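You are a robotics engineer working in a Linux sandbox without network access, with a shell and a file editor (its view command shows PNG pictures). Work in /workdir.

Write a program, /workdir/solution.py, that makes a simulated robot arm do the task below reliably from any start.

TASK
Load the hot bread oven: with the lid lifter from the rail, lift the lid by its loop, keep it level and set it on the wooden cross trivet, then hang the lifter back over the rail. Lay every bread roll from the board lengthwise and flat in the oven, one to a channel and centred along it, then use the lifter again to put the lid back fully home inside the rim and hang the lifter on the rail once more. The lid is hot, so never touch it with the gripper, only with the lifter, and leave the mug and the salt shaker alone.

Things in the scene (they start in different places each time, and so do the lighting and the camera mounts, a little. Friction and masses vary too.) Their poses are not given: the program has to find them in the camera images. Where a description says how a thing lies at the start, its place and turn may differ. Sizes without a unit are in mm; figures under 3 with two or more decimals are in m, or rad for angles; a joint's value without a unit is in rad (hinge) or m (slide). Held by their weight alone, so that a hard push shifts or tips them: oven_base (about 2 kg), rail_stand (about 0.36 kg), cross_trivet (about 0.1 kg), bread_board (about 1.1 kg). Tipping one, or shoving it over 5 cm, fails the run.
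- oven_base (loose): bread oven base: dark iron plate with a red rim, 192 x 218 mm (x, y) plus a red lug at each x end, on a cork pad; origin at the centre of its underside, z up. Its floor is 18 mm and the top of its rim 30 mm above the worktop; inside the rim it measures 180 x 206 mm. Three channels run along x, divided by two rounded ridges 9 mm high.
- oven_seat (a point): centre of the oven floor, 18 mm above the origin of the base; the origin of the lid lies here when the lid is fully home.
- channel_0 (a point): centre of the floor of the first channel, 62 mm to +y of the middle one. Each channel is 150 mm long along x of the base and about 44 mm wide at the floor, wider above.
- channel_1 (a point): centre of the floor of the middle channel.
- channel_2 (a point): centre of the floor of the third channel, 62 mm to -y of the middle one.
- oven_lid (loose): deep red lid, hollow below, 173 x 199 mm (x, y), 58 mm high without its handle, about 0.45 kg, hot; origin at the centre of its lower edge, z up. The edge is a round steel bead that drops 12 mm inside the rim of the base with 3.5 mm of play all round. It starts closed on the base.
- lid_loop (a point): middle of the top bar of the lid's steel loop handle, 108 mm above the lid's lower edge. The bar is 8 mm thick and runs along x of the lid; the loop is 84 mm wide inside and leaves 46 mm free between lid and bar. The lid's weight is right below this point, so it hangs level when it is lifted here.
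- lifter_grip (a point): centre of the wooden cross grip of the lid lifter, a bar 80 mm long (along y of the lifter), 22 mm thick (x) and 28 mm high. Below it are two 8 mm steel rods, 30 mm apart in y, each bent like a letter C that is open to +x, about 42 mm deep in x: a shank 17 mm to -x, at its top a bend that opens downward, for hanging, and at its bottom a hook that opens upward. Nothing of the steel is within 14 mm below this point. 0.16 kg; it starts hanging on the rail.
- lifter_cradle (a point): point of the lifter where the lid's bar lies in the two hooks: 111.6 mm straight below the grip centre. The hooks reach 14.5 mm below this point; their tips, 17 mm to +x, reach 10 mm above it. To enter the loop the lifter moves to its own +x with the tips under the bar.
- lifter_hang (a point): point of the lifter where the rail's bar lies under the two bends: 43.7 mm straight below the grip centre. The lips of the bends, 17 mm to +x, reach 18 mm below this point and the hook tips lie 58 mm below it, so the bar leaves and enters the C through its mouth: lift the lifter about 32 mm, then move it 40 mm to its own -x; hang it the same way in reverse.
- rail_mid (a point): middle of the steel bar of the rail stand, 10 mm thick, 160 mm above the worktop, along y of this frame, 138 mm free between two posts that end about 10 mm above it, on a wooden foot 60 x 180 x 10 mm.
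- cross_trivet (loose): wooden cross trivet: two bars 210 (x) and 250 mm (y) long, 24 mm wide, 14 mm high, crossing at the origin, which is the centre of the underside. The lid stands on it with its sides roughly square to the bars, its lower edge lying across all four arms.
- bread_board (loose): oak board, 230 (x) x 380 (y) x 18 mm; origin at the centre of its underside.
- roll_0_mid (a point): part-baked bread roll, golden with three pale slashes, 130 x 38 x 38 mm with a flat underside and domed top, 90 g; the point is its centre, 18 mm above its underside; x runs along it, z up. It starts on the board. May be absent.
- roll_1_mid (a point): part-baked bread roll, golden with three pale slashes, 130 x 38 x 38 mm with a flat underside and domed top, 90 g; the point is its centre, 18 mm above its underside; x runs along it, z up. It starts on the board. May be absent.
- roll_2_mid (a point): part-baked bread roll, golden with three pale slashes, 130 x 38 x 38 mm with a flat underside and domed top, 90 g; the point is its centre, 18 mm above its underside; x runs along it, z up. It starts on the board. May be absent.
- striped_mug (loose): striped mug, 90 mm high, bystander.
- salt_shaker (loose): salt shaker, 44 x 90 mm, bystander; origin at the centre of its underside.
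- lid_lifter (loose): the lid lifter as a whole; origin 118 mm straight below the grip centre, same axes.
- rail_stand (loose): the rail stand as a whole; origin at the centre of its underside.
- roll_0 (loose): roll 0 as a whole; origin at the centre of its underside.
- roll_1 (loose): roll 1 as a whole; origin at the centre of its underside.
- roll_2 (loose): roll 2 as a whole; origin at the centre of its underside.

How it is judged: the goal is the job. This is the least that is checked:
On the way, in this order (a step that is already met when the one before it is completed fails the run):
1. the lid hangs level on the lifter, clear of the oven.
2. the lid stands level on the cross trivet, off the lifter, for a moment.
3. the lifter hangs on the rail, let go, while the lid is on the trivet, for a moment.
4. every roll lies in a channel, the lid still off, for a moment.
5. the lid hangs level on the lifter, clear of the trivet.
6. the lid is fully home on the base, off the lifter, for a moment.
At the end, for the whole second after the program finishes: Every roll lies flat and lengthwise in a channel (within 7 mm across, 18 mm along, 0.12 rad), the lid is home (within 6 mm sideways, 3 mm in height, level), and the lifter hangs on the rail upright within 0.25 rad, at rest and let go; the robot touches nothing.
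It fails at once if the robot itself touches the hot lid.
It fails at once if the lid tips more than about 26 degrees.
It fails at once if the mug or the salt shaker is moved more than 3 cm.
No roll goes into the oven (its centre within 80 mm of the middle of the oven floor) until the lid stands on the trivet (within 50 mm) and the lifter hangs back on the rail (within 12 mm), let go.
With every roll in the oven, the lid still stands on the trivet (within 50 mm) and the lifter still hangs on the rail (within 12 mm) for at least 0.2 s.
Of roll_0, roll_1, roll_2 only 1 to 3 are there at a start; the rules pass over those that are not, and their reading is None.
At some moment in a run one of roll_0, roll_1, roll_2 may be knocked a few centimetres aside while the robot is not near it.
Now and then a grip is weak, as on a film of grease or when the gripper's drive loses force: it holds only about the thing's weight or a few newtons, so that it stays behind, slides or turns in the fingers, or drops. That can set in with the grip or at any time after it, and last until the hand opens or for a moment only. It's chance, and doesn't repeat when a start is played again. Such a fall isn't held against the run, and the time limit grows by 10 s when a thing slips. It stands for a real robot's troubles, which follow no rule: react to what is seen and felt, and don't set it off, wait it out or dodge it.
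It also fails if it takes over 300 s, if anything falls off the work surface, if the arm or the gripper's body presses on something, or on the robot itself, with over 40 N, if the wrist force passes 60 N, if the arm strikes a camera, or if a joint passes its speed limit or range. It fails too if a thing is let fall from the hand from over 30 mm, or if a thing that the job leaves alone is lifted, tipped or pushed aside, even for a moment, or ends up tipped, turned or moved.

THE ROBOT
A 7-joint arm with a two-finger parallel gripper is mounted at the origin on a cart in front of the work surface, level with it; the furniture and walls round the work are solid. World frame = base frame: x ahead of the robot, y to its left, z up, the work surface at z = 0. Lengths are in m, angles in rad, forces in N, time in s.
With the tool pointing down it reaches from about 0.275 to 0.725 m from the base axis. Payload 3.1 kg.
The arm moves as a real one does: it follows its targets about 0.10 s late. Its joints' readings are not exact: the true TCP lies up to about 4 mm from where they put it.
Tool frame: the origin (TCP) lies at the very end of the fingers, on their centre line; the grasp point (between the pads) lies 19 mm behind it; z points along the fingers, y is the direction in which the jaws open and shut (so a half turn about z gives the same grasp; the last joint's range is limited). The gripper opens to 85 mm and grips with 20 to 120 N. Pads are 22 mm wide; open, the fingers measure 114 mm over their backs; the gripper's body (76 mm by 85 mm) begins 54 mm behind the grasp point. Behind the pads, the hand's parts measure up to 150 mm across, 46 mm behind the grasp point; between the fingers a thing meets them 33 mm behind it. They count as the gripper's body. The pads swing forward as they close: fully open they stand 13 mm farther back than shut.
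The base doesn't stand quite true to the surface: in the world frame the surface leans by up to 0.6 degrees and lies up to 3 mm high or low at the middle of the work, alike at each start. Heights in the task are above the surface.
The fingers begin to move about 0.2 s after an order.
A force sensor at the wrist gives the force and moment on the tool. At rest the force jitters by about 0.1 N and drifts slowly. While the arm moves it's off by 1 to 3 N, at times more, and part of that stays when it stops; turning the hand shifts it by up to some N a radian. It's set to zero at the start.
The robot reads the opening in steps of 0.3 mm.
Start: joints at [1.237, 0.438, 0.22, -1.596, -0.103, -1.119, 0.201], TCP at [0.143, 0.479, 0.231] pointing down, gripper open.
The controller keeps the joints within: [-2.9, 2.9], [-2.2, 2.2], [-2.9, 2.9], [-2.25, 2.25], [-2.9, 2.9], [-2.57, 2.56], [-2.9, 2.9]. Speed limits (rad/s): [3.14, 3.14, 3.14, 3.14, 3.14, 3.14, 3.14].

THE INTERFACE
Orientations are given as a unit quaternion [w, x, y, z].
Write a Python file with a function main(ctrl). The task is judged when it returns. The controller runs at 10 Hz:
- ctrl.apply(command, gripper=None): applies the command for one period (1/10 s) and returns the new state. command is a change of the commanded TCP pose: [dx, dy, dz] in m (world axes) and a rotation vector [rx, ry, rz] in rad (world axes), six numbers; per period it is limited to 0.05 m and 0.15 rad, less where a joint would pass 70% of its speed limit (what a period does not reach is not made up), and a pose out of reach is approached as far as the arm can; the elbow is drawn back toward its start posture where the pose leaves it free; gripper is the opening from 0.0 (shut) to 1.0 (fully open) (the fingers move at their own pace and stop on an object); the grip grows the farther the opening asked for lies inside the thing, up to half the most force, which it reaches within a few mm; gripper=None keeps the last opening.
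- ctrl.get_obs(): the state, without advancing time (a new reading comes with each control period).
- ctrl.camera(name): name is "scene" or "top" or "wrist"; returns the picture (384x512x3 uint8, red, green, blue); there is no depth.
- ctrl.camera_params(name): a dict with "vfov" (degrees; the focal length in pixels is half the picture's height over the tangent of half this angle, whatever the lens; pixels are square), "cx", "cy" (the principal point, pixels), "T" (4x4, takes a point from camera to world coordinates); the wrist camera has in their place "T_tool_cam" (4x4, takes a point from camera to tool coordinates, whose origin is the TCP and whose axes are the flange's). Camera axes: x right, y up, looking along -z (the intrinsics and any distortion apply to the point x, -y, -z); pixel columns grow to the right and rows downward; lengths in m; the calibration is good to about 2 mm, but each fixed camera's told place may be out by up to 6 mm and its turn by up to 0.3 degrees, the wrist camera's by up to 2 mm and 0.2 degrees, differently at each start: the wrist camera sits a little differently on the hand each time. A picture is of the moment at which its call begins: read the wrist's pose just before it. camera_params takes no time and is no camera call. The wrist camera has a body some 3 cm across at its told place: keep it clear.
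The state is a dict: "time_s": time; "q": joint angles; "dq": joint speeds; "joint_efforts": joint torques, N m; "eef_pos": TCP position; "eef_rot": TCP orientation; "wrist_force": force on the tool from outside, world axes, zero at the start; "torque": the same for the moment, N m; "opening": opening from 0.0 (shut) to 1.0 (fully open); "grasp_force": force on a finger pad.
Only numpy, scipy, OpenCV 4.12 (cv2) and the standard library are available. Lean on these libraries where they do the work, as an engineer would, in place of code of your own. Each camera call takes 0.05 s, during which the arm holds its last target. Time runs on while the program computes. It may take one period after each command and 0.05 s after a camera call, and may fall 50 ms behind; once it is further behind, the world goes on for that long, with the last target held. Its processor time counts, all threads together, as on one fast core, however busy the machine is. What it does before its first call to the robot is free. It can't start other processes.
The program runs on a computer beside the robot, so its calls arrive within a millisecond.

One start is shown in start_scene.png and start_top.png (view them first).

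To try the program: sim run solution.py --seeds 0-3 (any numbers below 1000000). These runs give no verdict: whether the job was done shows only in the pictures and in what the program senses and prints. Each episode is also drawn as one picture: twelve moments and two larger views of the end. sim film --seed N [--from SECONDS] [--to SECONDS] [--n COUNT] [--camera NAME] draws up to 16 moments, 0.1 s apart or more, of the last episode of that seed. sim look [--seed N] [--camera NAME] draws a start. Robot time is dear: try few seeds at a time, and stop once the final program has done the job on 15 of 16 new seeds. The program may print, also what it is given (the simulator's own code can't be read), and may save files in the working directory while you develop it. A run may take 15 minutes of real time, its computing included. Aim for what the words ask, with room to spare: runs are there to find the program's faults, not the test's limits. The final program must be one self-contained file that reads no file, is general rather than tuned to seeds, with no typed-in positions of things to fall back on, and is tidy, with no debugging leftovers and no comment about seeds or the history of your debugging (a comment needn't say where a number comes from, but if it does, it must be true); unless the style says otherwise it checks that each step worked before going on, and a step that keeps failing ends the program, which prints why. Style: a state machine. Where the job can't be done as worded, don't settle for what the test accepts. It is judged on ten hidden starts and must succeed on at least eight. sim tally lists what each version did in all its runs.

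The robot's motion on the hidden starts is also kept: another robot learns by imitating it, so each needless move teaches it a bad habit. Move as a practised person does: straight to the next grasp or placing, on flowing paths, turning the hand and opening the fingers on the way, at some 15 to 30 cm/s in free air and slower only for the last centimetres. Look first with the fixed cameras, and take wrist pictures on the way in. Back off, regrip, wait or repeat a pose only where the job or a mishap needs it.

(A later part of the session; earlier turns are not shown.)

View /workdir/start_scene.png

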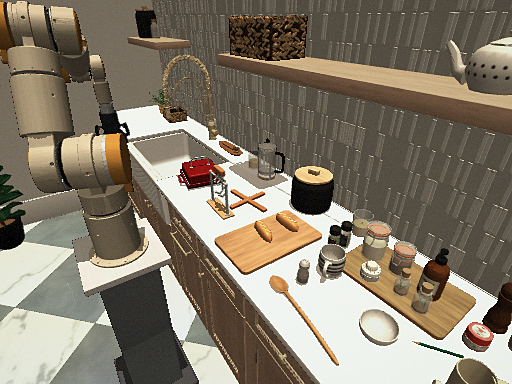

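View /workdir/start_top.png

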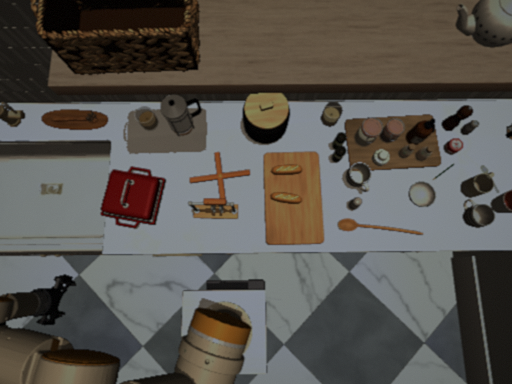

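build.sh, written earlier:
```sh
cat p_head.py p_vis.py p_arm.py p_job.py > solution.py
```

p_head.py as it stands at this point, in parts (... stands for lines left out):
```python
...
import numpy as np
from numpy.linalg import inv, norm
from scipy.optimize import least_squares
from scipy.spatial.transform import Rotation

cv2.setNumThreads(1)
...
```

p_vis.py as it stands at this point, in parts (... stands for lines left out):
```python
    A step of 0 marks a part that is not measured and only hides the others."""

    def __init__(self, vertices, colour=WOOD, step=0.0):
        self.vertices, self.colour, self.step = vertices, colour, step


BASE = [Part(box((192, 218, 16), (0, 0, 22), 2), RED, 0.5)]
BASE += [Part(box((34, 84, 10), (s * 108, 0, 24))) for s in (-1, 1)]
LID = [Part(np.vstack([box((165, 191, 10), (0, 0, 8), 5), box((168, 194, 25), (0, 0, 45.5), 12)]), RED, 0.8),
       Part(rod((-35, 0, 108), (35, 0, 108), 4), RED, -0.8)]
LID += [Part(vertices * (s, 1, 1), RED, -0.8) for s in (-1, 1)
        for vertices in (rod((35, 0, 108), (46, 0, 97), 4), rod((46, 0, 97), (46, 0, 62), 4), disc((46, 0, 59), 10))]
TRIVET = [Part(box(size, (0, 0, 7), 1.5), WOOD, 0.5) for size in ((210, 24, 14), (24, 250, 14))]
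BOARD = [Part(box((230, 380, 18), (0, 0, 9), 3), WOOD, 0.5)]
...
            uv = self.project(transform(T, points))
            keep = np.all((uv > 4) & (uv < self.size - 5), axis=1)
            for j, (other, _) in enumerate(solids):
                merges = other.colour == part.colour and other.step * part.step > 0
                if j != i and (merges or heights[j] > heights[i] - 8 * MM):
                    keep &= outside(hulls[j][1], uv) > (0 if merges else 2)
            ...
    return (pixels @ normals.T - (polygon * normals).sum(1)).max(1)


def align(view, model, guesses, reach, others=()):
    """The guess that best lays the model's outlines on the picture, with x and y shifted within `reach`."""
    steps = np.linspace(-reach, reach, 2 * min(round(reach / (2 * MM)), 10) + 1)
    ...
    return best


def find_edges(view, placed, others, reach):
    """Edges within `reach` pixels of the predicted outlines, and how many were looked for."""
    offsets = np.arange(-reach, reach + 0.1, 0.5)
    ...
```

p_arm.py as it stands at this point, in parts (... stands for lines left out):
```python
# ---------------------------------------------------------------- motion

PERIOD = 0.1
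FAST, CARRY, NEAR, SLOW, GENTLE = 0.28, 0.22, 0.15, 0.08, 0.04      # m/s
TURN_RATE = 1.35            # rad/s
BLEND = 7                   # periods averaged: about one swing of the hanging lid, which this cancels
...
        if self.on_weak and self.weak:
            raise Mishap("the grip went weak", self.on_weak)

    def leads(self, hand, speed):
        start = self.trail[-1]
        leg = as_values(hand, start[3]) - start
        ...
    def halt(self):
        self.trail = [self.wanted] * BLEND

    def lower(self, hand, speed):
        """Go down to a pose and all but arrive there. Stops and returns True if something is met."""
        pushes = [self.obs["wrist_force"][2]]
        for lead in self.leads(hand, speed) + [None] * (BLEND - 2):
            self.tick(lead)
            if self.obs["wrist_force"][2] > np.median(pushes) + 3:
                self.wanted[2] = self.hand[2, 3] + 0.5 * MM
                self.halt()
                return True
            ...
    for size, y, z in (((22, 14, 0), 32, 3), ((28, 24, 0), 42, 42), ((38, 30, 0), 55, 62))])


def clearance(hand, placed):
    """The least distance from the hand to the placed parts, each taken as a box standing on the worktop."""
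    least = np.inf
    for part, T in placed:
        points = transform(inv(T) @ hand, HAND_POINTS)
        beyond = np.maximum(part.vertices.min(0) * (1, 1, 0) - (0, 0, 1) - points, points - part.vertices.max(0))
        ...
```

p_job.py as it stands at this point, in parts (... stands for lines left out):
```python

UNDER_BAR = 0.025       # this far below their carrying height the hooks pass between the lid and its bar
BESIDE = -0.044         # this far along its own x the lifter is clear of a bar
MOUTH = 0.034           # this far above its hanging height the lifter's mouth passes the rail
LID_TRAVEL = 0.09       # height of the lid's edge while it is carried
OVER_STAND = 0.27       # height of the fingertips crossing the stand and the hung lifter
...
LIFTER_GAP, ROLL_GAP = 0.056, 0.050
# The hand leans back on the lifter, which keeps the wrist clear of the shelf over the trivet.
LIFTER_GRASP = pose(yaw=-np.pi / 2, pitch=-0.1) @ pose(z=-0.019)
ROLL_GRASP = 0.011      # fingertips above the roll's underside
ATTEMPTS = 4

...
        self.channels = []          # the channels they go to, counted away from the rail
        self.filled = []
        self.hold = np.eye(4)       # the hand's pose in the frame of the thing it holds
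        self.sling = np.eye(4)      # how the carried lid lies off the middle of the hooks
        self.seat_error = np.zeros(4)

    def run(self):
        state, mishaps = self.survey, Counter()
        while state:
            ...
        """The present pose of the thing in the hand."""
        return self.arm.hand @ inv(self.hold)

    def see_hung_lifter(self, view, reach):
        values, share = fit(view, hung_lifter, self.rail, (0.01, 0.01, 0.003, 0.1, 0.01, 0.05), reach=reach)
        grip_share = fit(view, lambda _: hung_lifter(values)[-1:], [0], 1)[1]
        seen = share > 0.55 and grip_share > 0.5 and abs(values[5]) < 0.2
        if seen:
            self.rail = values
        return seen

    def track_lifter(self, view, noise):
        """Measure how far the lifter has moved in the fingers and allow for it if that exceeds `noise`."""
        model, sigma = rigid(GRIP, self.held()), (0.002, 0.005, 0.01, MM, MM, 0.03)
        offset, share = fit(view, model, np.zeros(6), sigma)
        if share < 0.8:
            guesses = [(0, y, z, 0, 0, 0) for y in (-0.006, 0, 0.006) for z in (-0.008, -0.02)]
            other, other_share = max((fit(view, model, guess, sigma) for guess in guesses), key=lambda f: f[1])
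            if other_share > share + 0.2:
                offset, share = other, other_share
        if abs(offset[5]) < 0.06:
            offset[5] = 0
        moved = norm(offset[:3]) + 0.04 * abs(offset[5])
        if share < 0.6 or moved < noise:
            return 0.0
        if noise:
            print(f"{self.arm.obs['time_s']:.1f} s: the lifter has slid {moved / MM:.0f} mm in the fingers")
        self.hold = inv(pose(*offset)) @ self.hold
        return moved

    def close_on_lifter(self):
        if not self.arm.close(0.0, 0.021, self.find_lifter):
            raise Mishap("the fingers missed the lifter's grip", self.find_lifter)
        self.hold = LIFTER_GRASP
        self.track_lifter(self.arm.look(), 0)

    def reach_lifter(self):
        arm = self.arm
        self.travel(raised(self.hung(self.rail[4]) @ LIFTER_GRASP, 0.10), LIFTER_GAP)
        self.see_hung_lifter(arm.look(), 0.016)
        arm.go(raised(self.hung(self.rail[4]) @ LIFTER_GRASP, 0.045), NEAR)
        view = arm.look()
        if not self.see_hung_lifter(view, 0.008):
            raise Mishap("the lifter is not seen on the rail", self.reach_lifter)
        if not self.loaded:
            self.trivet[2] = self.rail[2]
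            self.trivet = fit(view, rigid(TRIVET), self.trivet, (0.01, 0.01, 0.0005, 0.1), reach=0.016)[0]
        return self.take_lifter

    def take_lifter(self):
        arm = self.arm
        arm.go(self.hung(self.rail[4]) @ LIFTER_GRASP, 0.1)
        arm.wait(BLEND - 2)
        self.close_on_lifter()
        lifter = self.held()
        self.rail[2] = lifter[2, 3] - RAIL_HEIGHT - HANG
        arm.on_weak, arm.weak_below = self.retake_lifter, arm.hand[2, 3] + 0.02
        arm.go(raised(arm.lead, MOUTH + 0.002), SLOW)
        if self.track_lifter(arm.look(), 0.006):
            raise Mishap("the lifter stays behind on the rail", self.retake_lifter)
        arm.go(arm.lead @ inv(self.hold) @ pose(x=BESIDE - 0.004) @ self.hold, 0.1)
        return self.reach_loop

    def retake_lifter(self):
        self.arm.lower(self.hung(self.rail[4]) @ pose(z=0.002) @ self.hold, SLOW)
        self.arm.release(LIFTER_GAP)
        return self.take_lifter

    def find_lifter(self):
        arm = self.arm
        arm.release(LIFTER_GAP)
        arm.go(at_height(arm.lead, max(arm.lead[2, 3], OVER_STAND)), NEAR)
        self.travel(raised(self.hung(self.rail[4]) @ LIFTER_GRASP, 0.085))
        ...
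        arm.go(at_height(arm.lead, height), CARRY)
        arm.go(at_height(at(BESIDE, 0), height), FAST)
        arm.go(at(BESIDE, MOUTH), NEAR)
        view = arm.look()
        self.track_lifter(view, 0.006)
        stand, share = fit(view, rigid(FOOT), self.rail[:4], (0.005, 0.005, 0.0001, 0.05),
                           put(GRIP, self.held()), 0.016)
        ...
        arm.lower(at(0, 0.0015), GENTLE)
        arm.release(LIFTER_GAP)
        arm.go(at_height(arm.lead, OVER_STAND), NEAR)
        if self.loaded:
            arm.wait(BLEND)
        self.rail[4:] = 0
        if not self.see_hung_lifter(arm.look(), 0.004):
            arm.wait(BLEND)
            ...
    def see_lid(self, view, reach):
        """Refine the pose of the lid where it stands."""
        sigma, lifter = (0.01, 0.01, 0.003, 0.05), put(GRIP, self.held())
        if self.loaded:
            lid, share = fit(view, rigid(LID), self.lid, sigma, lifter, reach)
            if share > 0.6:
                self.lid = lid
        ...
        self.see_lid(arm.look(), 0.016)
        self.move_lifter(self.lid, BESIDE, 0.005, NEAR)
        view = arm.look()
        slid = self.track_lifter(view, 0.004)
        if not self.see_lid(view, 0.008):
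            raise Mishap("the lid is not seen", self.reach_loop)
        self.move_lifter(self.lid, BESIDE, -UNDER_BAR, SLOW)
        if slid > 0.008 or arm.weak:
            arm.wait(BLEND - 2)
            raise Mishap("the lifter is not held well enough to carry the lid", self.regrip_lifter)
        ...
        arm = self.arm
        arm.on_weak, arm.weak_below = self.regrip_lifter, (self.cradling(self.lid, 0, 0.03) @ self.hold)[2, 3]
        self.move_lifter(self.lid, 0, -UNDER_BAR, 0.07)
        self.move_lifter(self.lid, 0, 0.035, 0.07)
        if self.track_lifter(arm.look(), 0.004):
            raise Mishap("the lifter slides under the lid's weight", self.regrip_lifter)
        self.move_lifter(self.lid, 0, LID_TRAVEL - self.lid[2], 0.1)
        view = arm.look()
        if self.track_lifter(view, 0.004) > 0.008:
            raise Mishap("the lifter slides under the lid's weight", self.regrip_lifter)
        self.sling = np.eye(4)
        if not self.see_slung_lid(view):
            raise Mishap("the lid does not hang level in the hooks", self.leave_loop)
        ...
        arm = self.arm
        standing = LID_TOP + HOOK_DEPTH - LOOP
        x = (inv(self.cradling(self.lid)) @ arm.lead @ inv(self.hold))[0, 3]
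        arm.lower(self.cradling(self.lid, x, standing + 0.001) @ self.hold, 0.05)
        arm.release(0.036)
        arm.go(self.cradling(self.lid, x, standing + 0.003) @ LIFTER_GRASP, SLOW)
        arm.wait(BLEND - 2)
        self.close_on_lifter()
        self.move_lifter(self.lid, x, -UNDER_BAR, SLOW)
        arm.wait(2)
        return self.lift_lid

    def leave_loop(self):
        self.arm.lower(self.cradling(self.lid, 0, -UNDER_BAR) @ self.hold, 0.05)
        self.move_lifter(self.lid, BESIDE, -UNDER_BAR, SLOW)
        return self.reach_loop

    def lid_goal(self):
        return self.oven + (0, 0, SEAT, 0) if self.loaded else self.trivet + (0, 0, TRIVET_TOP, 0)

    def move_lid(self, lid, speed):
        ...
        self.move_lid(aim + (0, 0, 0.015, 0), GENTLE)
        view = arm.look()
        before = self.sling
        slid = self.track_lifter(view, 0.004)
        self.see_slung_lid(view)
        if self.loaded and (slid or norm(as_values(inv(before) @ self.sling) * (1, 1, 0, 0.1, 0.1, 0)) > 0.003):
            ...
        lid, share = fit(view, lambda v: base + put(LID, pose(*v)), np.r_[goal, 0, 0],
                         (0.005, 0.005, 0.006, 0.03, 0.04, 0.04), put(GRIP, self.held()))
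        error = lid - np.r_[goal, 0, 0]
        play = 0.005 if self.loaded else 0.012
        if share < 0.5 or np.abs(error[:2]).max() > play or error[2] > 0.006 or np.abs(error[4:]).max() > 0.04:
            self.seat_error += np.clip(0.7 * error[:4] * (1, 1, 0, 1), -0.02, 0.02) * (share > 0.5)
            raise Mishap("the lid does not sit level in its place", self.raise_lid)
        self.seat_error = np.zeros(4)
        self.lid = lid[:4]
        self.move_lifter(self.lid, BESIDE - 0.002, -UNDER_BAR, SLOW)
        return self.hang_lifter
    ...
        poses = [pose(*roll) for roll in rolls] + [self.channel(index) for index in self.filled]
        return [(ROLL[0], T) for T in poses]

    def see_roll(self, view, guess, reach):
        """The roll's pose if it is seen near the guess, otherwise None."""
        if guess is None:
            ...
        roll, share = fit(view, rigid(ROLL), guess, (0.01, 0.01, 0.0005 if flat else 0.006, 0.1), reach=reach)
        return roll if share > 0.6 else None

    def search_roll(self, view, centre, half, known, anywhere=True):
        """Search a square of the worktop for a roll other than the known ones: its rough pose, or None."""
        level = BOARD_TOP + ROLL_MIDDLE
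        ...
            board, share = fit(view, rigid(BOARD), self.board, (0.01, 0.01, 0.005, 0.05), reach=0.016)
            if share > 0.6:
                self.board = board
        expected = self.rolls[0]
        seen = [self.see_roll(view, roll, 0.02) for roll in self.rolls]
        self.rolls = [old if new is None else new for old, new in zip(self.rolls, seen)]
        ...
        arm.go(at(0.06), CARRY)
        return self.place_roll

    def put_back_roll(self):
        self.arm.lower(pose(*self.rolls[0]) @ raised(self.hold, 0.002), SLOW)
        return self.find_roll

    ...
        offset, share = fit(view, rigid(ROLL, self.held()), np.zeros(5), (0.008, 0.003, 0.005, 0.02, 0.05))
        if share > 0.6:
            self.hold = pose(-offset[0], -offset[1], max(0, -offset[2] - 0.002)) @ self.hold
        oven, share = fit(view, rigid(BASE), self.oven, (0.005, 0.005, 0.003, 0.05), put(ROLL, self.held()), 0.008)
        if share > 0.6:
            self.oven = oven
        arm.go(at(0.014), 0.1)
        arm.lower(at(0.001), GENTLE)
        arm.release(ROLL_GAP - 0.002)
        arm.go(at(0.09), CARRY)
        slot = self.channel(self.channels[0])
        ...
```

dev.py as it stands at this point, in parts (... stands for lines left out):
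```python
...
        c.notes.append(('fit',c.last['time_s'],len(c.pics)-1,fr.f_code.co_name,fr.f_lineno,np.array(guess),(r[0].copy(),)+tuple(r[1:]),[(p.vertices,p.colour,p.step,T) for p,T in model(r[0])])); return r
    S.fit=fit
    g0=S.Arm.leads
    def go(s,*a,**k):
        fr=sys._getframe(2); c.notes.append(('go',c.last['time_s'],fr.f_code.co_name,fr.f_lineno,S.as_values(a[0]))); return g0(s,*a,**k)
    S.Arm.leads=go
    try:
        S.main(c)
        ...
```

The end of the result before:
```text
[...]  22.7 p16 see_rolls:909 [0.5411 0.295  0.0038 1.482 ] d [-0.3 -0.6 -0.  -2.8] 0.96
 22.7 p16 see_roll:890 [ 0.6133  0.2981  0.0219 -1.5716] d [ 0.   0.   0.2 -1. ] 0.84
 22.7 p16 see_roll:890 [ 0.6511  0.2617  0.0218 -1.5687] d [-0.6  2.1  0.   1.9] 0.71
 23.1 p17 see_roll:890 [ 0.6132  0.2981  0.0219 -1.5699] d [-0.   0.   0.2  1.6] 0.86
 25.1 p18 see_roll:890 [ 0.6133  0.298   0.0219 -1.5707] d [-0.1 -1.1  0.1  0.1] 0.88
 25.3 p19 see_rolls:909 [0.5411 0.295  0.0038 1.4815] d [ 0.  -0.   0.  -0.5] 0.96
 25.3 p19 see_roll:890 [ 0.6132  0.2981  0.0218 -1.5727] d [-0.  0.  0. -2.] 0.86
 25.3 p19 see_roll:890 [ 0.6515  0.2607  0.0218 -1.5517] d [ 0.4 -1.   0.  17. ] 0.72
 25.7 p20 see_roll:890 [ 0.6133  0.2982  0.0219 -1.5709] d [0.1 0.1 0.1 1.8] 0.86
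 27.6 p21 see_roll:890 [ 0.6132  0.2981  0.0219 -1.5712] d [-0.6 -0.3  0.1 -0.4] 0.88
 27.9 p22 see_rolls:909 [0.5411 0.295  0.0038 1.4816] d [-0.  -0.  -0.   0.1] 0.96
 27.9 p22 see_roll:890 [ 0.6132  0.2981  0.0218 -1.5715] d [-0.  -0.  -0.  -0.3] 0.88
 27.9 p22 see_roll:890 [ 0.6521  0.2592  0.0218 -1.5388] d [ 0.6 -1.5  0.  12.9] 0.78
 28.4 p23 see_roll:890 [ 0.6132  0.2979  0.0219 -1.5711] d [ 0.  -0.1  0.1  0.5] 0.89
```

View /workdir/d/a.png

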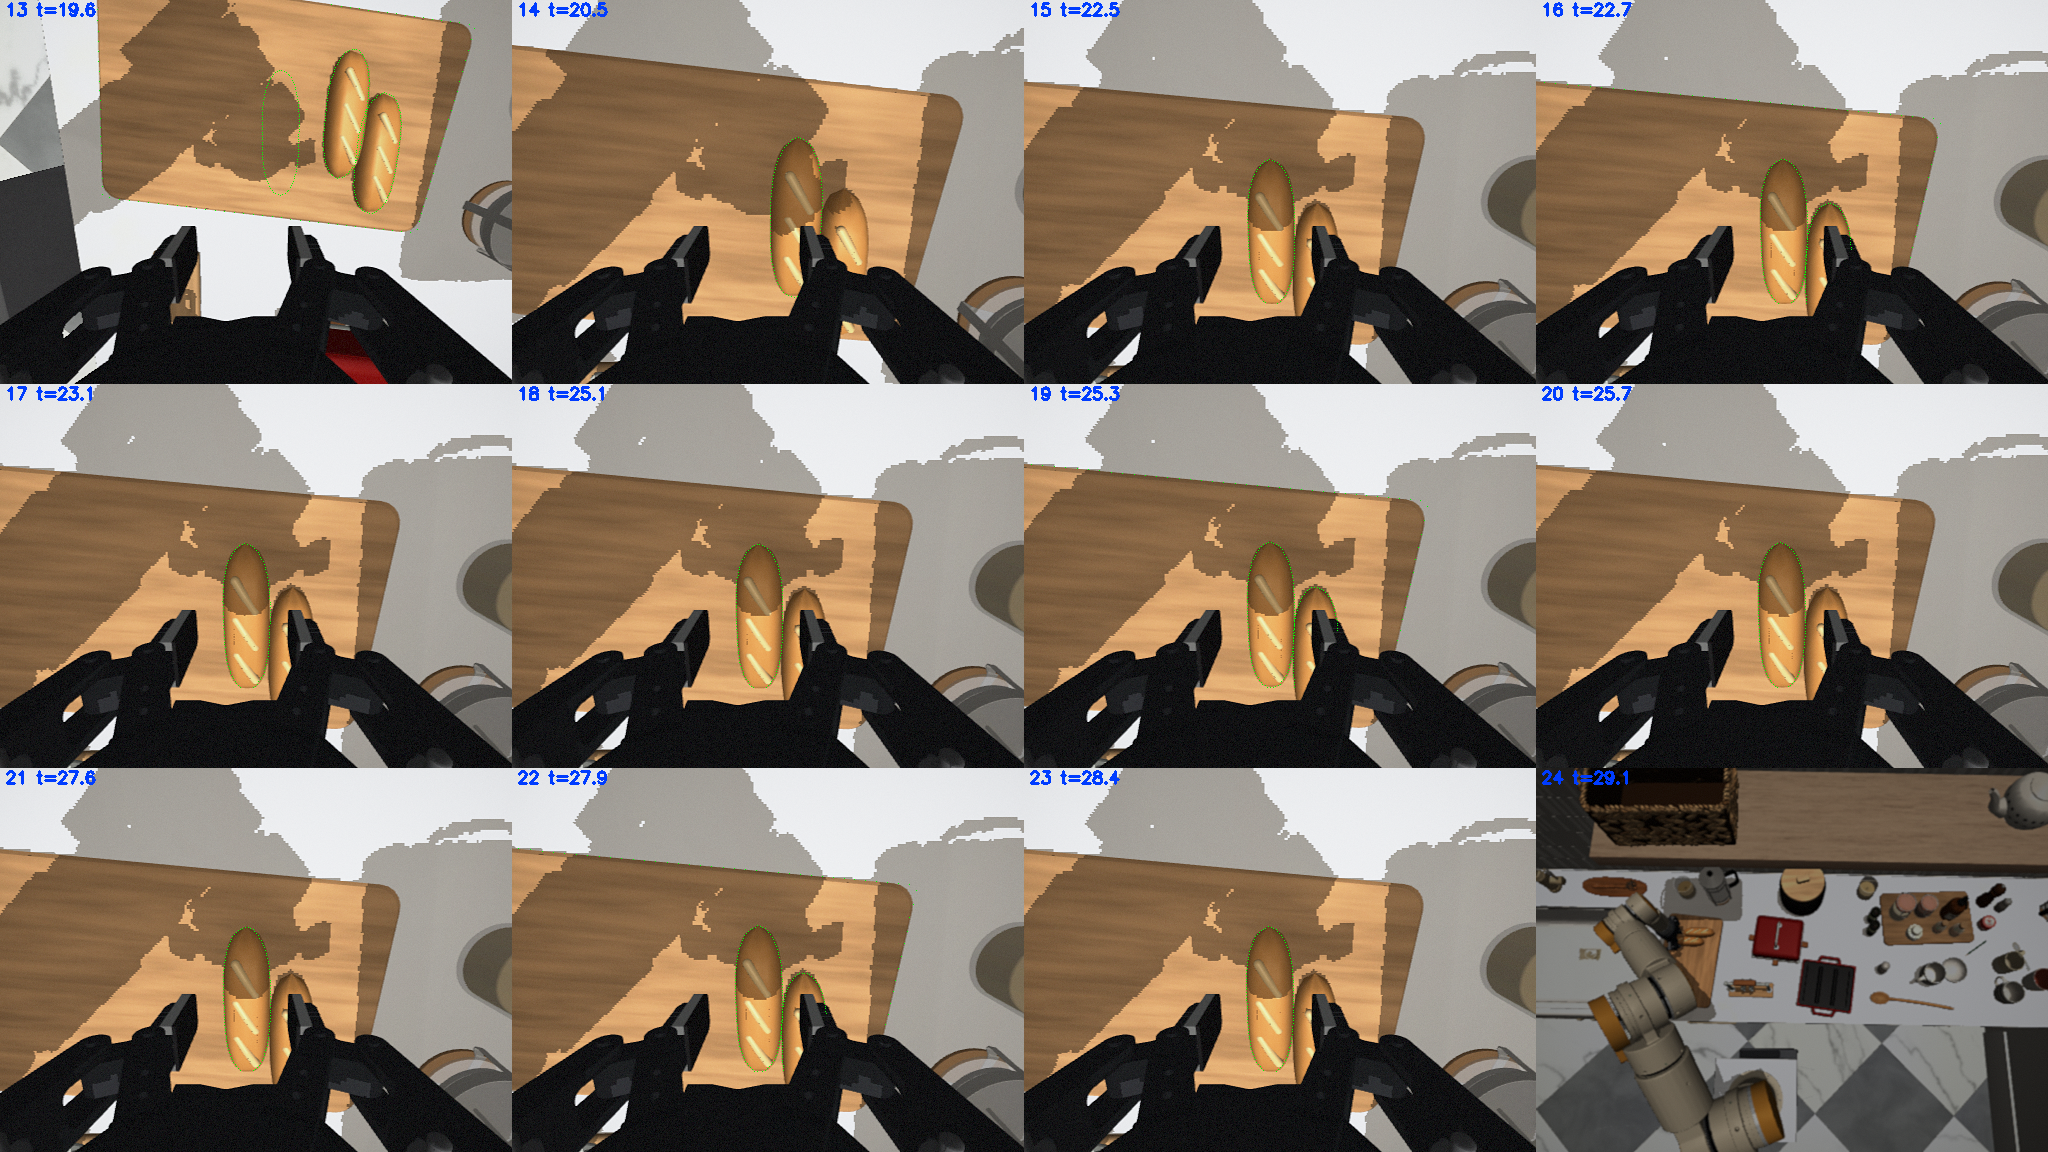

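```bash
cd /workdir && mkdir -p old && cp p_*.py old/ && cat > edit1.py <<'EOF'
import re
def sub(fn, a, b):
    s=open(fn).read(); assert s.count(a)==1,(fn,a,s.count(a)); open(fn,'w').write(s.replace(a,b))
def between(fn, a, b, new):
    s=open(fn).read(); assert s.count(a)==1,(a,s.count(a)); i=s.index(a); j=s.index(b,i); open(fn,'w').write(s[:i]+new+s[j:])
EOF
cat > e2.py <<'EOF'
from edit1 import *
sub('p_head.py','from scipy.spatial.transform','from scipy.spatial import ConvexHull\nfrom scipy.spatial.transform')
sub('p_vis.py','''        self.vertices, self.colour, self.step = vertices, colour, step
''','''        self.vertices, self.colour, self.step = vertices, colour, step
        self.faces = None

    def distance(self, points):
        """About how far the nearest point lies outside the part and the space below it (negative inside)."""
        if self.faces is None:
            self.faces = ConvexHull(np.vstack([self.vertices, self.vertices - (0, 0, 1)])).equations
        return (points @ self.faces[:, :3].T + self.faces[:, 3]).max(1).min()
''')
sub('p_vis.py','''LID = [Part(np.vstack''','''RIM = [Part(box(size, (s * x, s * y, 15))) for s in (-1, 1)
       for size, x, y in (((6, 218, 30), 93, 0), ((192, 6, 30), 0, 106))]
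LID = [Part(np.vstack''')
sub('p_vis.py','merges = other.colour == part.colour and other.step * part.step > 0','merges = j < len(placed) and other.colour == part.colour and other.step * part.step > 0')
between('p_vis.py','def align(','def find_edges','''def best_shift(view, placed, shifts, others=()):
    """The shift that best lays the parts' outlines on the picture, and its score."""
    score = -norm(shifts, axis=1)
    for i, points, normals in view.outline(placed, others):
        part, T = placed[i]
        pixels = view.project(transform(T, points[::2])[None] + shifts[:, None])
        score += np.clip(view.step(part, pixels, normals[::2]), 0, 1).sum(1)
    return shifts[score.argmax()], score.max()


def align(view, model, guesses, reach, others=()):
    """The guess that best lays the model's outlines on the picture, with x and y shifted within `reach`."""
    steps = np.linspace(-reach, reach, 2 * min(round(reach / (2 * MM)), 10) + 1)
    shifts = np.array([(x, y, 0) for x in steps for y in steps])
    tries = [(*best_shift(view, model(guess), shifts, others), guess) for guess in guesses]
    shift, _, guess = max(tries, key=lambda entry: entry[1])
    return np.r_[guess[:2] + shift[:2], guess[2:]]


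''')
# arm
sub('p_arm.py','FAST, CARRY, NEAR, SLOW, GENTLE = 0.28, 0.22, 0.15, 0.08, 0.04      # m/s','FAST, CARRY, NEAR, SLOW, GENTLE, CREEP = 0.28, 0.22, 0.15, 0.08, 0.04, 0.02     # m/s')
between('p_arm.py','    def leads(','    def wait(','''    @staticmethod
    def leads(start, hand, speed):
        leg = as_values(hand, start[3]) - start
        count = max(1, round(norm(leg[:3]) / speed / PERIOD), int(np.ceil(norm(leg[3:]) / TURN_RATE / PERIOD)))
        return [start + leg * i / count for i in range(1, count + 1)]

    def go(self, hand, speed):
        for lead in self.leads(self.trail[-1], hand, speed):
            self.tick(lead)

''')
between('p_arm.py','    def lower(','                self.wanted[2]','''    def lower(self, hand, speed, creep=0.0, push=3.0):
        """Go down to a pose, creeping the last stretch. Stops and returns True if something pushes back."""
        leads = self.leads(self.trail[-1], raised(hand, creep), speed)
        if creep:
            leads += self.leads(leads[-1], hand, CREEP)
        pushes = [self.obs["wrist_force"][2]]
        for lead in leads + [None] * (BLEND - (4 if creep else 2)):
            self.tick(lead)
            if self.obs["wrist_force"][2] > np.median(pushes) + push:
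''')
s=open('p_arm.py').read(); i=s.index('def clearance')
open('p_arm.py','w').write(s[:i]+'''def clearance(hand, placed):
    """The least distance from the hand to the placed parts."""
    return min((part.distance(transform(inv(T) @ hand, HAND_POINTS)) for part, T in placed), default=np.inf)
''')
J='p_job.py'
sub(J,'MOUTH = 0.034 ','MOUTH = 0.038 ')
sub(J,'''ROLL_GRASP = 0.011''','''SLIDES = np.array(list(itertools.product([0], range(-6, 7, 2), range(-28, 11, 2)))) * MM    # of the lifter in hand
ROLL_GRASP = 0.011''')
between(J,'    def see_hung_lifter','    def retake_lifter','''    def see_hung_lifter(self, view, reach):
        values, share = fit(view, hung_lifter, self.rail, (0.01, 0.01, 0.0003, 0.1, 0.01, 0.05), reach=reach)
        grip_share = fit(view, lambda _: hung_lifter(values)[-1:], [0], 1)[1]
        seen = share > 0.55 and grip_share > 0.4 and abs(values[5]) < 0.2
        if seen:
            self.rail = values
        return seen

    def track_lifter(self, view, over_lid=True):
        """Measure how the lifter sits in the fingers and allow for it. Returns how far it has sunk in them.

        The wooden grip shows sharply over the lid; elsewhere only a clear slide down is believed."""
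        lifter = self.held()
        shift, _ = best_shift(view, put(GRIP, lifter), SLIDES @ lifter[:3, :3].T)
        offset, share = fit(view, rigid(GRIP, lifter), np.r_[shift @ lifter[:3, :3], 0, 0, 0],
                            (0.002, 0.005, 0.01, MM, MM, 0.03))
        sunk = -offset[2]
        if share < 0.7 or not (over_lid or sunk > 0.007):
            return 0.0
        if sunk > 0.003:
            print(f"{self.arm.obs['time_s']:.1f} s: the lifter has slid {sunk / MM:.0f} mm in the fingers")
        self.hold = inv(pose(*offset[:5], offset[5] if abs(offset[5]) > 0.05 else 0)) @ self.hold
        return sunk

    def close_on_lifter(self):
        if not self.arm.close(0.0, 0.021, self.find_lifter):
            raise Mishap("the fingers missed the lifter's grip", self.find_lifter)
        self.hold = LIFTER_GRASP

    def reach_lifter(self):
        arm = self.arm
        self.travel(raised(self.hung(self.rail[4]) @ LIFTER_GRASP, 0.10), LIFTER_GAP)
        self.see_hung_lifter(arm.look(), 0.016)
        arm.go(raised(self.hung(self.rail[4]) @ LIFTER_GRASP, 0.045), NEAR)
        view = arm.look()
        if not self.see_hung_lifter(view, 0.008):
            raise Mishap("the lifter is not seen on the rail", self.reach_lifter)
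        if not self.loaded:
            self.trivet = fit(view, rigid(TRIVET), self.trivet, (0.01, 0.01, 0.0005, 0.1), reach=0.016)[0]
        return self.take_lifter

    def take_lifter(self):
        arm = self.arm
        arm.go(self.hung(self.rail[4]) @ LIFTER_GRASP, 0.1)
        arm.wait(BLEND - 2)
        self.close_on_lifter()
        self.rail[2] = self.held()[2, 3] - RAIL_HEIGHT - HANG
        self.gauged = False
        arm.on_weak, arm.weak_below = self.retake_lifter, arm.hand[2, 3] + MOUTH - 0.008
        lifted = raised(arm.lead, MOUTH) @ inv(self.hold)
        arm.go(lifted @ self.hold, SLOW)
        arm.go(lifted @ pose(x=-0.012) @ self.hold, 0.06)
        if self.track_lifter(arm.look(), over_lid=False):
            raise Mishap("the lifter stays behind on the rail", self.retake_lifter)
        arm.go(lifted @ pose(x=BESIDE - 0.004) @ self.hold, 0.12)
        return self.reach_loop

''')
between(J,'    def retake_lifter','    def find_lifter','''    def retake_lifter(self):
        self.arm.lower(self.hung(self.rail[4]) @ pose(z=0.002) @ self.hold, GENTLE, creep=0.012)
        self.arm.release(LIFTER_GAP)
        return self.take_lifter

''')
between(J,'''        view = arm.look()
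        self.track_lifter(view, 0.006)
''','        arm.release(LIFTER_GAP)\n        arm.go(at_height(arm.lead, OVER_STAND)','''        self.track_lifter(arm.look(), over_lid=False)
        arm.go(at(BESIDE + 0.012, MOUTH), GENTLE)
        arm.go(at(0, MOUTH), SLOW)
        arm.lower(at(0, 0.001), SLOW, creep=0.012)
''')
sub(J,'''        slid = self.track_lifter(view, 0.004)
        if not self.see_lid(view, 0.008):''','''        sunk = self.track_lifter(view)
        if not self.gauged:
            # Short of a slide, this shows how high the lifter really hung when it was taken.
            self.rail[2] -= sunk if sunk < 0.003 else 0
            self.gauged = True
        if not self.see_lid(view, 0.008):''')
sub(J,"        if slid > 0.008 or arm.weak:","        if self.sagging or arm.weak:")
sub(J,'''    def see_hung_lifter''','''    @property
    def sagging(self):
        """Whether the lifter has slid too far down the fingers to carry the lid."""
        return self.hold[2, 3] > LIFTER_GRASP[2, 3] + 0.006

    def see_hung_lifter''')
sub(J,"        self.seat_error = np.zeros(4)\n\n    def run","        self.gauged = False         # whether the lifter has been measured in the fingers since it was taken\n        self.seat_error = np.zeros(4)\n\n    def run")
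between(J,'''        self.move_lifter(self.lid, 0, 0.035, 0.07)''','        self.sling = np.eye(4)\n        if not','''        for rise, speed in ((0.037, 0.07), (0.051, 0.07), (LID_TRAVEL - self.lid[2], 0.1)):
            self.move_lifter(self.lid, 0, rise, speed)
            view = arm.look()
            if self.track_lifter(view) > 0.005 or self.sagging:
                raise Mishap("the lifter slides under the lid's weight", self.regrip_lifter)
''')
between(J,'        arm.lower(self.cradling(self.lid, x, standing + 0.001)','        arm.release(0.036)','''        arm.wait(1)
        self.track_lifter(arm.look())
        arm.lower(self.cradling(self.lid, x, standing) @ self.hold, SLOW, creep=0.012, push=9)
''')
sub(J,'''        self.move_lifter(self.lid, x, -UNDER_BAR, SLOW)
        arm.wait(2)
''','''        self.track_lifter(arm.look())
        self.move_lifter(self.lid, x, -UNDER_BAR, SLOW)
        arm.wait(2)
''')
sub(J,"self.arm.lower(self.cradling(self.lid, 0, -UNDER_BAR) @ self.hold, 0.05)","self.arm.lower(self.cradling(self.lid, 0, -UNDER_BAR) @ self.hold, GENTLE, push=9)")
sub(J,"        return self.oven + (0, 0, SEAT, 0) if self.loaded else self.trivet + (0, 0, TRIVET_TOP, 0)",
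"""        if self.loaded:
            return self.oven + (0, 0, SEAT, 0)
        return np.r_[self.trivet[:2], self.rail[2] + TRIVET_TOP, self.trivet[3]]""")
sub(J,"        slid = self.track_lifter(view, 0.004)\n        self.see_slung","        slid = self.track_lifter(view) > 0.004\n        self.see_slung")
sub(J,"        self.track_lifter(view, 0.004)\n        base","        self.track_lifter(view)\n        base")
sub(J,'''        play = 0.005 if self.loaded else 0.012
        if share < 0.5 or np.abs(error[:2]).max() > play or error[2] > 0.006 or np.abs(error[4:]).max() > 0.04:''',
'''        play = 0.0055 if self.loaded else 0.012
        if share < 0.5 or np.abs(error[:3]).max() > play or np.abs(error[4:]).max() > 0.04:''')
# rolls
between(J,'    def see_roll(','    def search_roll','''    def see_roll(self, view, guess, reach, others):
        """The roll's pose if it is seen near the guess, among the other rolls; otherwise None."""
        if guess is None:
            return None
        flat = self.on_board(guess)
        guess = np.r_[guess[:2], self.board[2] + BOARD_TOP if flat else guess[2], guess[3]]
        roll, share = fit(view, rigid(ROLL), guess, (0.01, 0.01, 0.0005 if flat else 0.006, 0.1),
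                          self.other_rolls(others), reach)
        return roll if share > 0.6 else None

    def spot_roll(self, view, centre, half, known, anywhere=True):
        return self.see_roll(view, self.search_roll(view, centre, half, known, anywhere), 0.008, known)

''')
between(J,'        expected = self.rolls[0]','    def put_back_roll','''        seen = [self.see_roll(view, roll, 0.02, self.rolls[:i] + self.rolls[i + 1:])
                for i, roll in enumerate(self.rolls)]
        for i, roll in enumerate(self.rolls):
            if seen[i] is None and norm(roll[:2] - self.rolls[0][:2]) < 0.16:
                seen[i] = self.spot_roll(view, roll[:2], 0.14, [other for other in seen if other is not None])
                if seen[i] is not None:
                    print(f"{self.arm.obs['time_s']:.1f} s: a roll has moved {norm((seen[i] - roll)[:2]) / MM:.0f} mm")
        self.rolls = [old if new is None else new for old, new in zip(self.rolls, seen)]
        if seen[0] is None:
            raise Mishap("the roll is no longer where it lay", self.find_roll)
        free = {0, 1, -1} - set(self.channels + self.filled)
        if free and len(self.rolls) == 1:
            missed = self.spot_roll(view, self.board[:2], 0.22, self.rolls, anywhere=False)
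            if missed is not None:
                self.rolls.append(missed)
                self.channels.append(max(free))

    def grasp_turn(self, roll):
        """The hand's yaw in the roll's frame; on the board the camera goes to the left, as it does at the rail."""
        return nearest_turn(roll[3], np.pi / 2 if self.on_board(roll) else self.arm.trail[-1][3]) - roll[3]

    def neighbours(self):
        return [(ROLL[0], pose(*roll)) for roll in self.rolls[1:]]

    def plan_grasp(self, roll):
        """The hand's pose in the roll's frame: plain and central unless reach or something near forbids it."""
        hot = put(LID[:2], pose(*self.lid))
        things = hung_lifter(self.rail) + put(RIM, pose(*self.oven)) + self.other_rolls([])
        options = itertools.product((0, 0.015, -0.015, 0.03, -0.03), (0, 0.15, -0.15, 0.3, -0.3), (0, np.pi))
        best, best_cost = None, np.inf
        for cost, along, lean, flip in sorted((abs(a) + 0.04 * abs(b) + 0.005 * c, a, b, c) for a, b, c in options):
            if cost >= best_cost:
                break
            grasp = pose(along, 0, ROLL_GRASP, self.grasp_turn(roll) + flip, lean)
            hand = pose(*roll) @ grasp
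            cost += 0.06 * (clearance(hand, self.neighbours()) < 0.001)
            cost += 10 * max(0, norm(transform(hand, (0, 0, WRIST))[:2]) - WRIST_REACH)
            bearing = np.arctan2(hand[1, 3], hand[0, 3])
            if cost >= best_cost or abs(as_values(hand, bearing)[3] - bearing) > 2.6 or clearance(hand, hot) < 0.008:
                continue
            cost += 10 * max(0, 0.002 - clearance(hand, things))
            if cost < best_cost:
                best, best_cost = grasp, cost
        if best_cost > 0.15:
            raise Mishap("the roll lies where the hand cannot safely get at it")
        return best

    def pick_roll(self):
        arm = self.arm

        def at(z):
            return raised(pose(*self.rolls[0]) @ grasp, z)

        grasp = self.plan_grasp(self.rolls[0])
        self.travel(at(0.07), ROLL_GAP)
        self.see_rolls(arm.look())
        grasp = self.plan_grasp(self.rolls[0])
        if clearance(at(0), self.neighbours()) < 0.001:
            raise Mishap("the roll lies against another", self.part_rolls)
        arm.go(at(0.045), 0.1)
        roll = self.see_roll(arm.look(), self.rolls[0], 0.008, self.rolls[1:])
        if roll is not None:
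            self.rolls[0] = roll
        if arm.lower(at(0), 0.09) and arm.hand[2, 3] > at(0.008)[2, 3]:
            raise Mishap("a finger came down on something", self.find_roll)
        if not arm.close(0.030, 0.037, self.find_roll):
            raise Mishap("the fingers missed the roll", self.find_roll)
        self.hold = raised(grasp, arm.hand[2, 3] - at(0)[2, 3])
        arm.on_weak, arm.weak_below = self.put_back_roll, arm.hand[2, 3] + 0.06
        arm.go(at(0.06), CARRY)
        return self.place_roll

    def part_rolls(self):
        """Put a finger in the notch between the rolls' ends and swing the end of this one aside."""
        arm, roll = self.arm, self.rolls[0]
        neighbour = min(self.rolls[1:], key=lambda other: norm(other[:2] - roll[:2]))
        away = -np.sign(transform(inv(pose(*roll)), neighbour[:3])[1])

        def at(x, y, z=0.0):
            return pose(*roll) @ pose(x, away * y, ROLL_GRASP + z, self.grasp_turn(roll))

        end = max((1, -1), key=lambda sign: clearance(at(sign * 0.069, 0.012), self.neighbours()))
        arm.go(at(end * 0.069, 0.012, 0.045), NEAR)
        arm.wait(3)
        if not arm.lower(at(end * 0.069, 0.012), 0.05):
            arm.go(at(end * 0.05, 0.05), 0.05)
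            arm.wait(3)
            self.rolls[0] = as_values(pose(*roll) @ pose(0, away * 0.014, 0, end * away * 0.38), roll[3])[:4]
        arm.go(raised(arm.lead, 0.06), NEAR)
        return self.pick_roll

''')
sub(J,"self.arm.lower(pose(*self.rolls[0]) @ raised(self.hold, 0.002), SLOW)","self.arm.lower(pose(*self.rolls[0]) @ raised(self.hold, 0.002), SLOW, creep=0.01)")
sub(J,'''            view = arm.look()
            roll = self.see_roll(view, self.search_roll(view, arm.hand[:2, 3], 0.28, self.rolls[1:]), 0.008)
''','''            roll = self.spot_roll(arm.look(), arm.hand[:2, 3], 0.28, self.rolls[1:])
''')
sub(J,"(0.005, 0.005, 0.003, 0.05), put(ROLL, self.held()), 0.008)","(0.005, 0.005, 0.0003, 0.05), put(ROLL, self.held()), 0.008)")
sub(J,'''        arm.go(at(0.014), 0.1)
        arm.lower(at(0.001), GENTLE)
''','''        arm.lower(at(0), 0.1, creep=0.01)
''')
sub('dev.py','''    def go(s,*a,**k):
        fr=sys._getframe(2); c.notes.append(('go',c.last['time_s'],fr.f_code.co_name,fr.f_lineno,S.as_values(a[0]))); return g0(s,*a,**k)
    S.Arm.leads=go''','''    def go(s,*a,**k):
        fr=sys._getframe(2); c.notes.append(('go',c.last['time_s'],fr.f_code.co_name,fr.f_lineno,S.as_values(a[0]))); return g0(s,*a,**k)
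    S.Arm.leads=staticmethod(go)''')
EOF
python3 e2.py && sh build.sh && cat t9.py drop.py && python3 t9.py | tail -8
```

```text
from dv import *
import solution as S, glob
np.set_printoptions(precision=3,suppress=True,linewidth=250)
items=[]
for f in sorted(glob.glob('d/s[0-9]*.pkl')):
    d=pickle.load(open(f,'rb')); items.append((f,d['obs'],d['top'],d['top_p']))
for f in sorted(glob.glob('d/r_*.pkl')):
    n,o,im,p=pickle.load(open(f,'rb'))['pics'][0]; items.append((f,o,im,p))
f0=S.fit; s0=S.Plan.search; log=[]
def ft(*a,**k): r=f0(*a,**k); log.append('%.2f'%r[1]); return r
def se(*a): r=s0(*a); log.append('[%.2f]'%r[3]); return r
S.fit=ft;S.Plan.search=se
ims=[];J=[]
for f,o,im,p in items:
    class C:
        get_obs=lambda s:o; camera=lambda s,n:im; camera_params=lambda s,n:p
    j=Job(C()); log.clear(); t=time.time()
    try: j.survey()
    except Mishap as m: print('!!!',m,f);continue
    print(f[2:-4].ljust(8),'%.2fs'%(time.time()-t),len(j.rolls),*log); J.append({k:getattr(j,k) for k in('oven','rail','trivet','board','rolls','oven_side')})
    v=View(im,p,o); ims.append(draw(cv2.convertScaleAbs(im,alpha=1.6),v,closed_oven(j.oven)+hung_lifter(j.rail)+put(TRIVET,pose(*j.trivet))+put(BOARD,pose(*j.board))+[(ROLL[0],pose(*r)) for r in j.rolls],k=2))
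tile(ims,4); tile(ims[-28:],4,'d/b.png'); pickle.dump(J,open('d/layouts.pk','wb'))
import sys,traceback; sys.path.insert(0,'/workdir')
import numpy as np
from rec import Rec
import solution as S
class Stop(Exception): pass
def main(c):
    key=int(abs(c.camera_params('top')['T'][0][3])*1e7)%100000
    plan={6963:('place_roll',12),4451:('place_roll',20),68926:('set_lid',12),21117:('hook_lid',16)}[key]
    c=Rec(c); t0=S.Arm.tick; n=[0]
    def tick(s,lead=None):
        f=sys._getframe(1); names=[]
        while f: names.append(f.f_code.co_name); f=f.f_back
        if plan[0] in names:
            n[0]+=1
            if n[0]==plan[1]: s.jaws(s.gap+.008); s.held=None
            if n[0]==plan[1]+4:
                s.halt()
                for i in range(15): t0(s)
                c.camera('wrist');c.camera('scene');raise Stop
        t0(s,lead)
    S.Arm.tick=tick
    try: S.main(c)
    except Stop: pass
    finally: c.save('x')
r_50014  0.57s 3 [0.65] 0.99 [0.83] 0.96 [0.75] 1.00 [0.54] 0.75 [0.44] 0.76 [0.43] 0.75 [0.38] 0.79
r_60387  0.50s 1 [0.75] 0.97 [0.92] 0.94 [0.75] 0.98 [0.68] 0.82 [0.59] 0.93 [0.06]
r_67882  0.51s 2 [0.74] 0.92 [0.84] 0.93 [0.67] 0.93 [0.57] 0.77 [0.66] 0.89 [0.65] 0.90 [0.04]
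r_68926  0.53s 2 [0.70] 0.98 [0.75] 0.95 [0.68] 0.92 [0.65] 0.81 [0.71] 0.97 [0.69] 0.97 [0.07]
r_72164  0.48s 1 [0.74] 1.00 [0.76] 0.92 [0.71] 0.91 [0.70] 0.78 [0.59] 0.82 [0.06]
r_76951  0.54s 3 [0.54] 0.98 [0.92] 0.93 [0.62] 0.93 [0.55] 0.67 [0.48] 0.83 [0.46] 0.86 [0.44] 0.80
r_79600  0.47s 1 [0.70] 0.89 [0.85] 0.93 [0.67] 0.95 [0.65] 0.71 [0.67] 0.97 [0.05]
r_98507  0.50s 2 [0.54] 0.97 [0.91] 0.94 [0.70] 0.99 [0.49] 0.80 [0.51] 0.93 [0.49] 1.00 [0.08]
```

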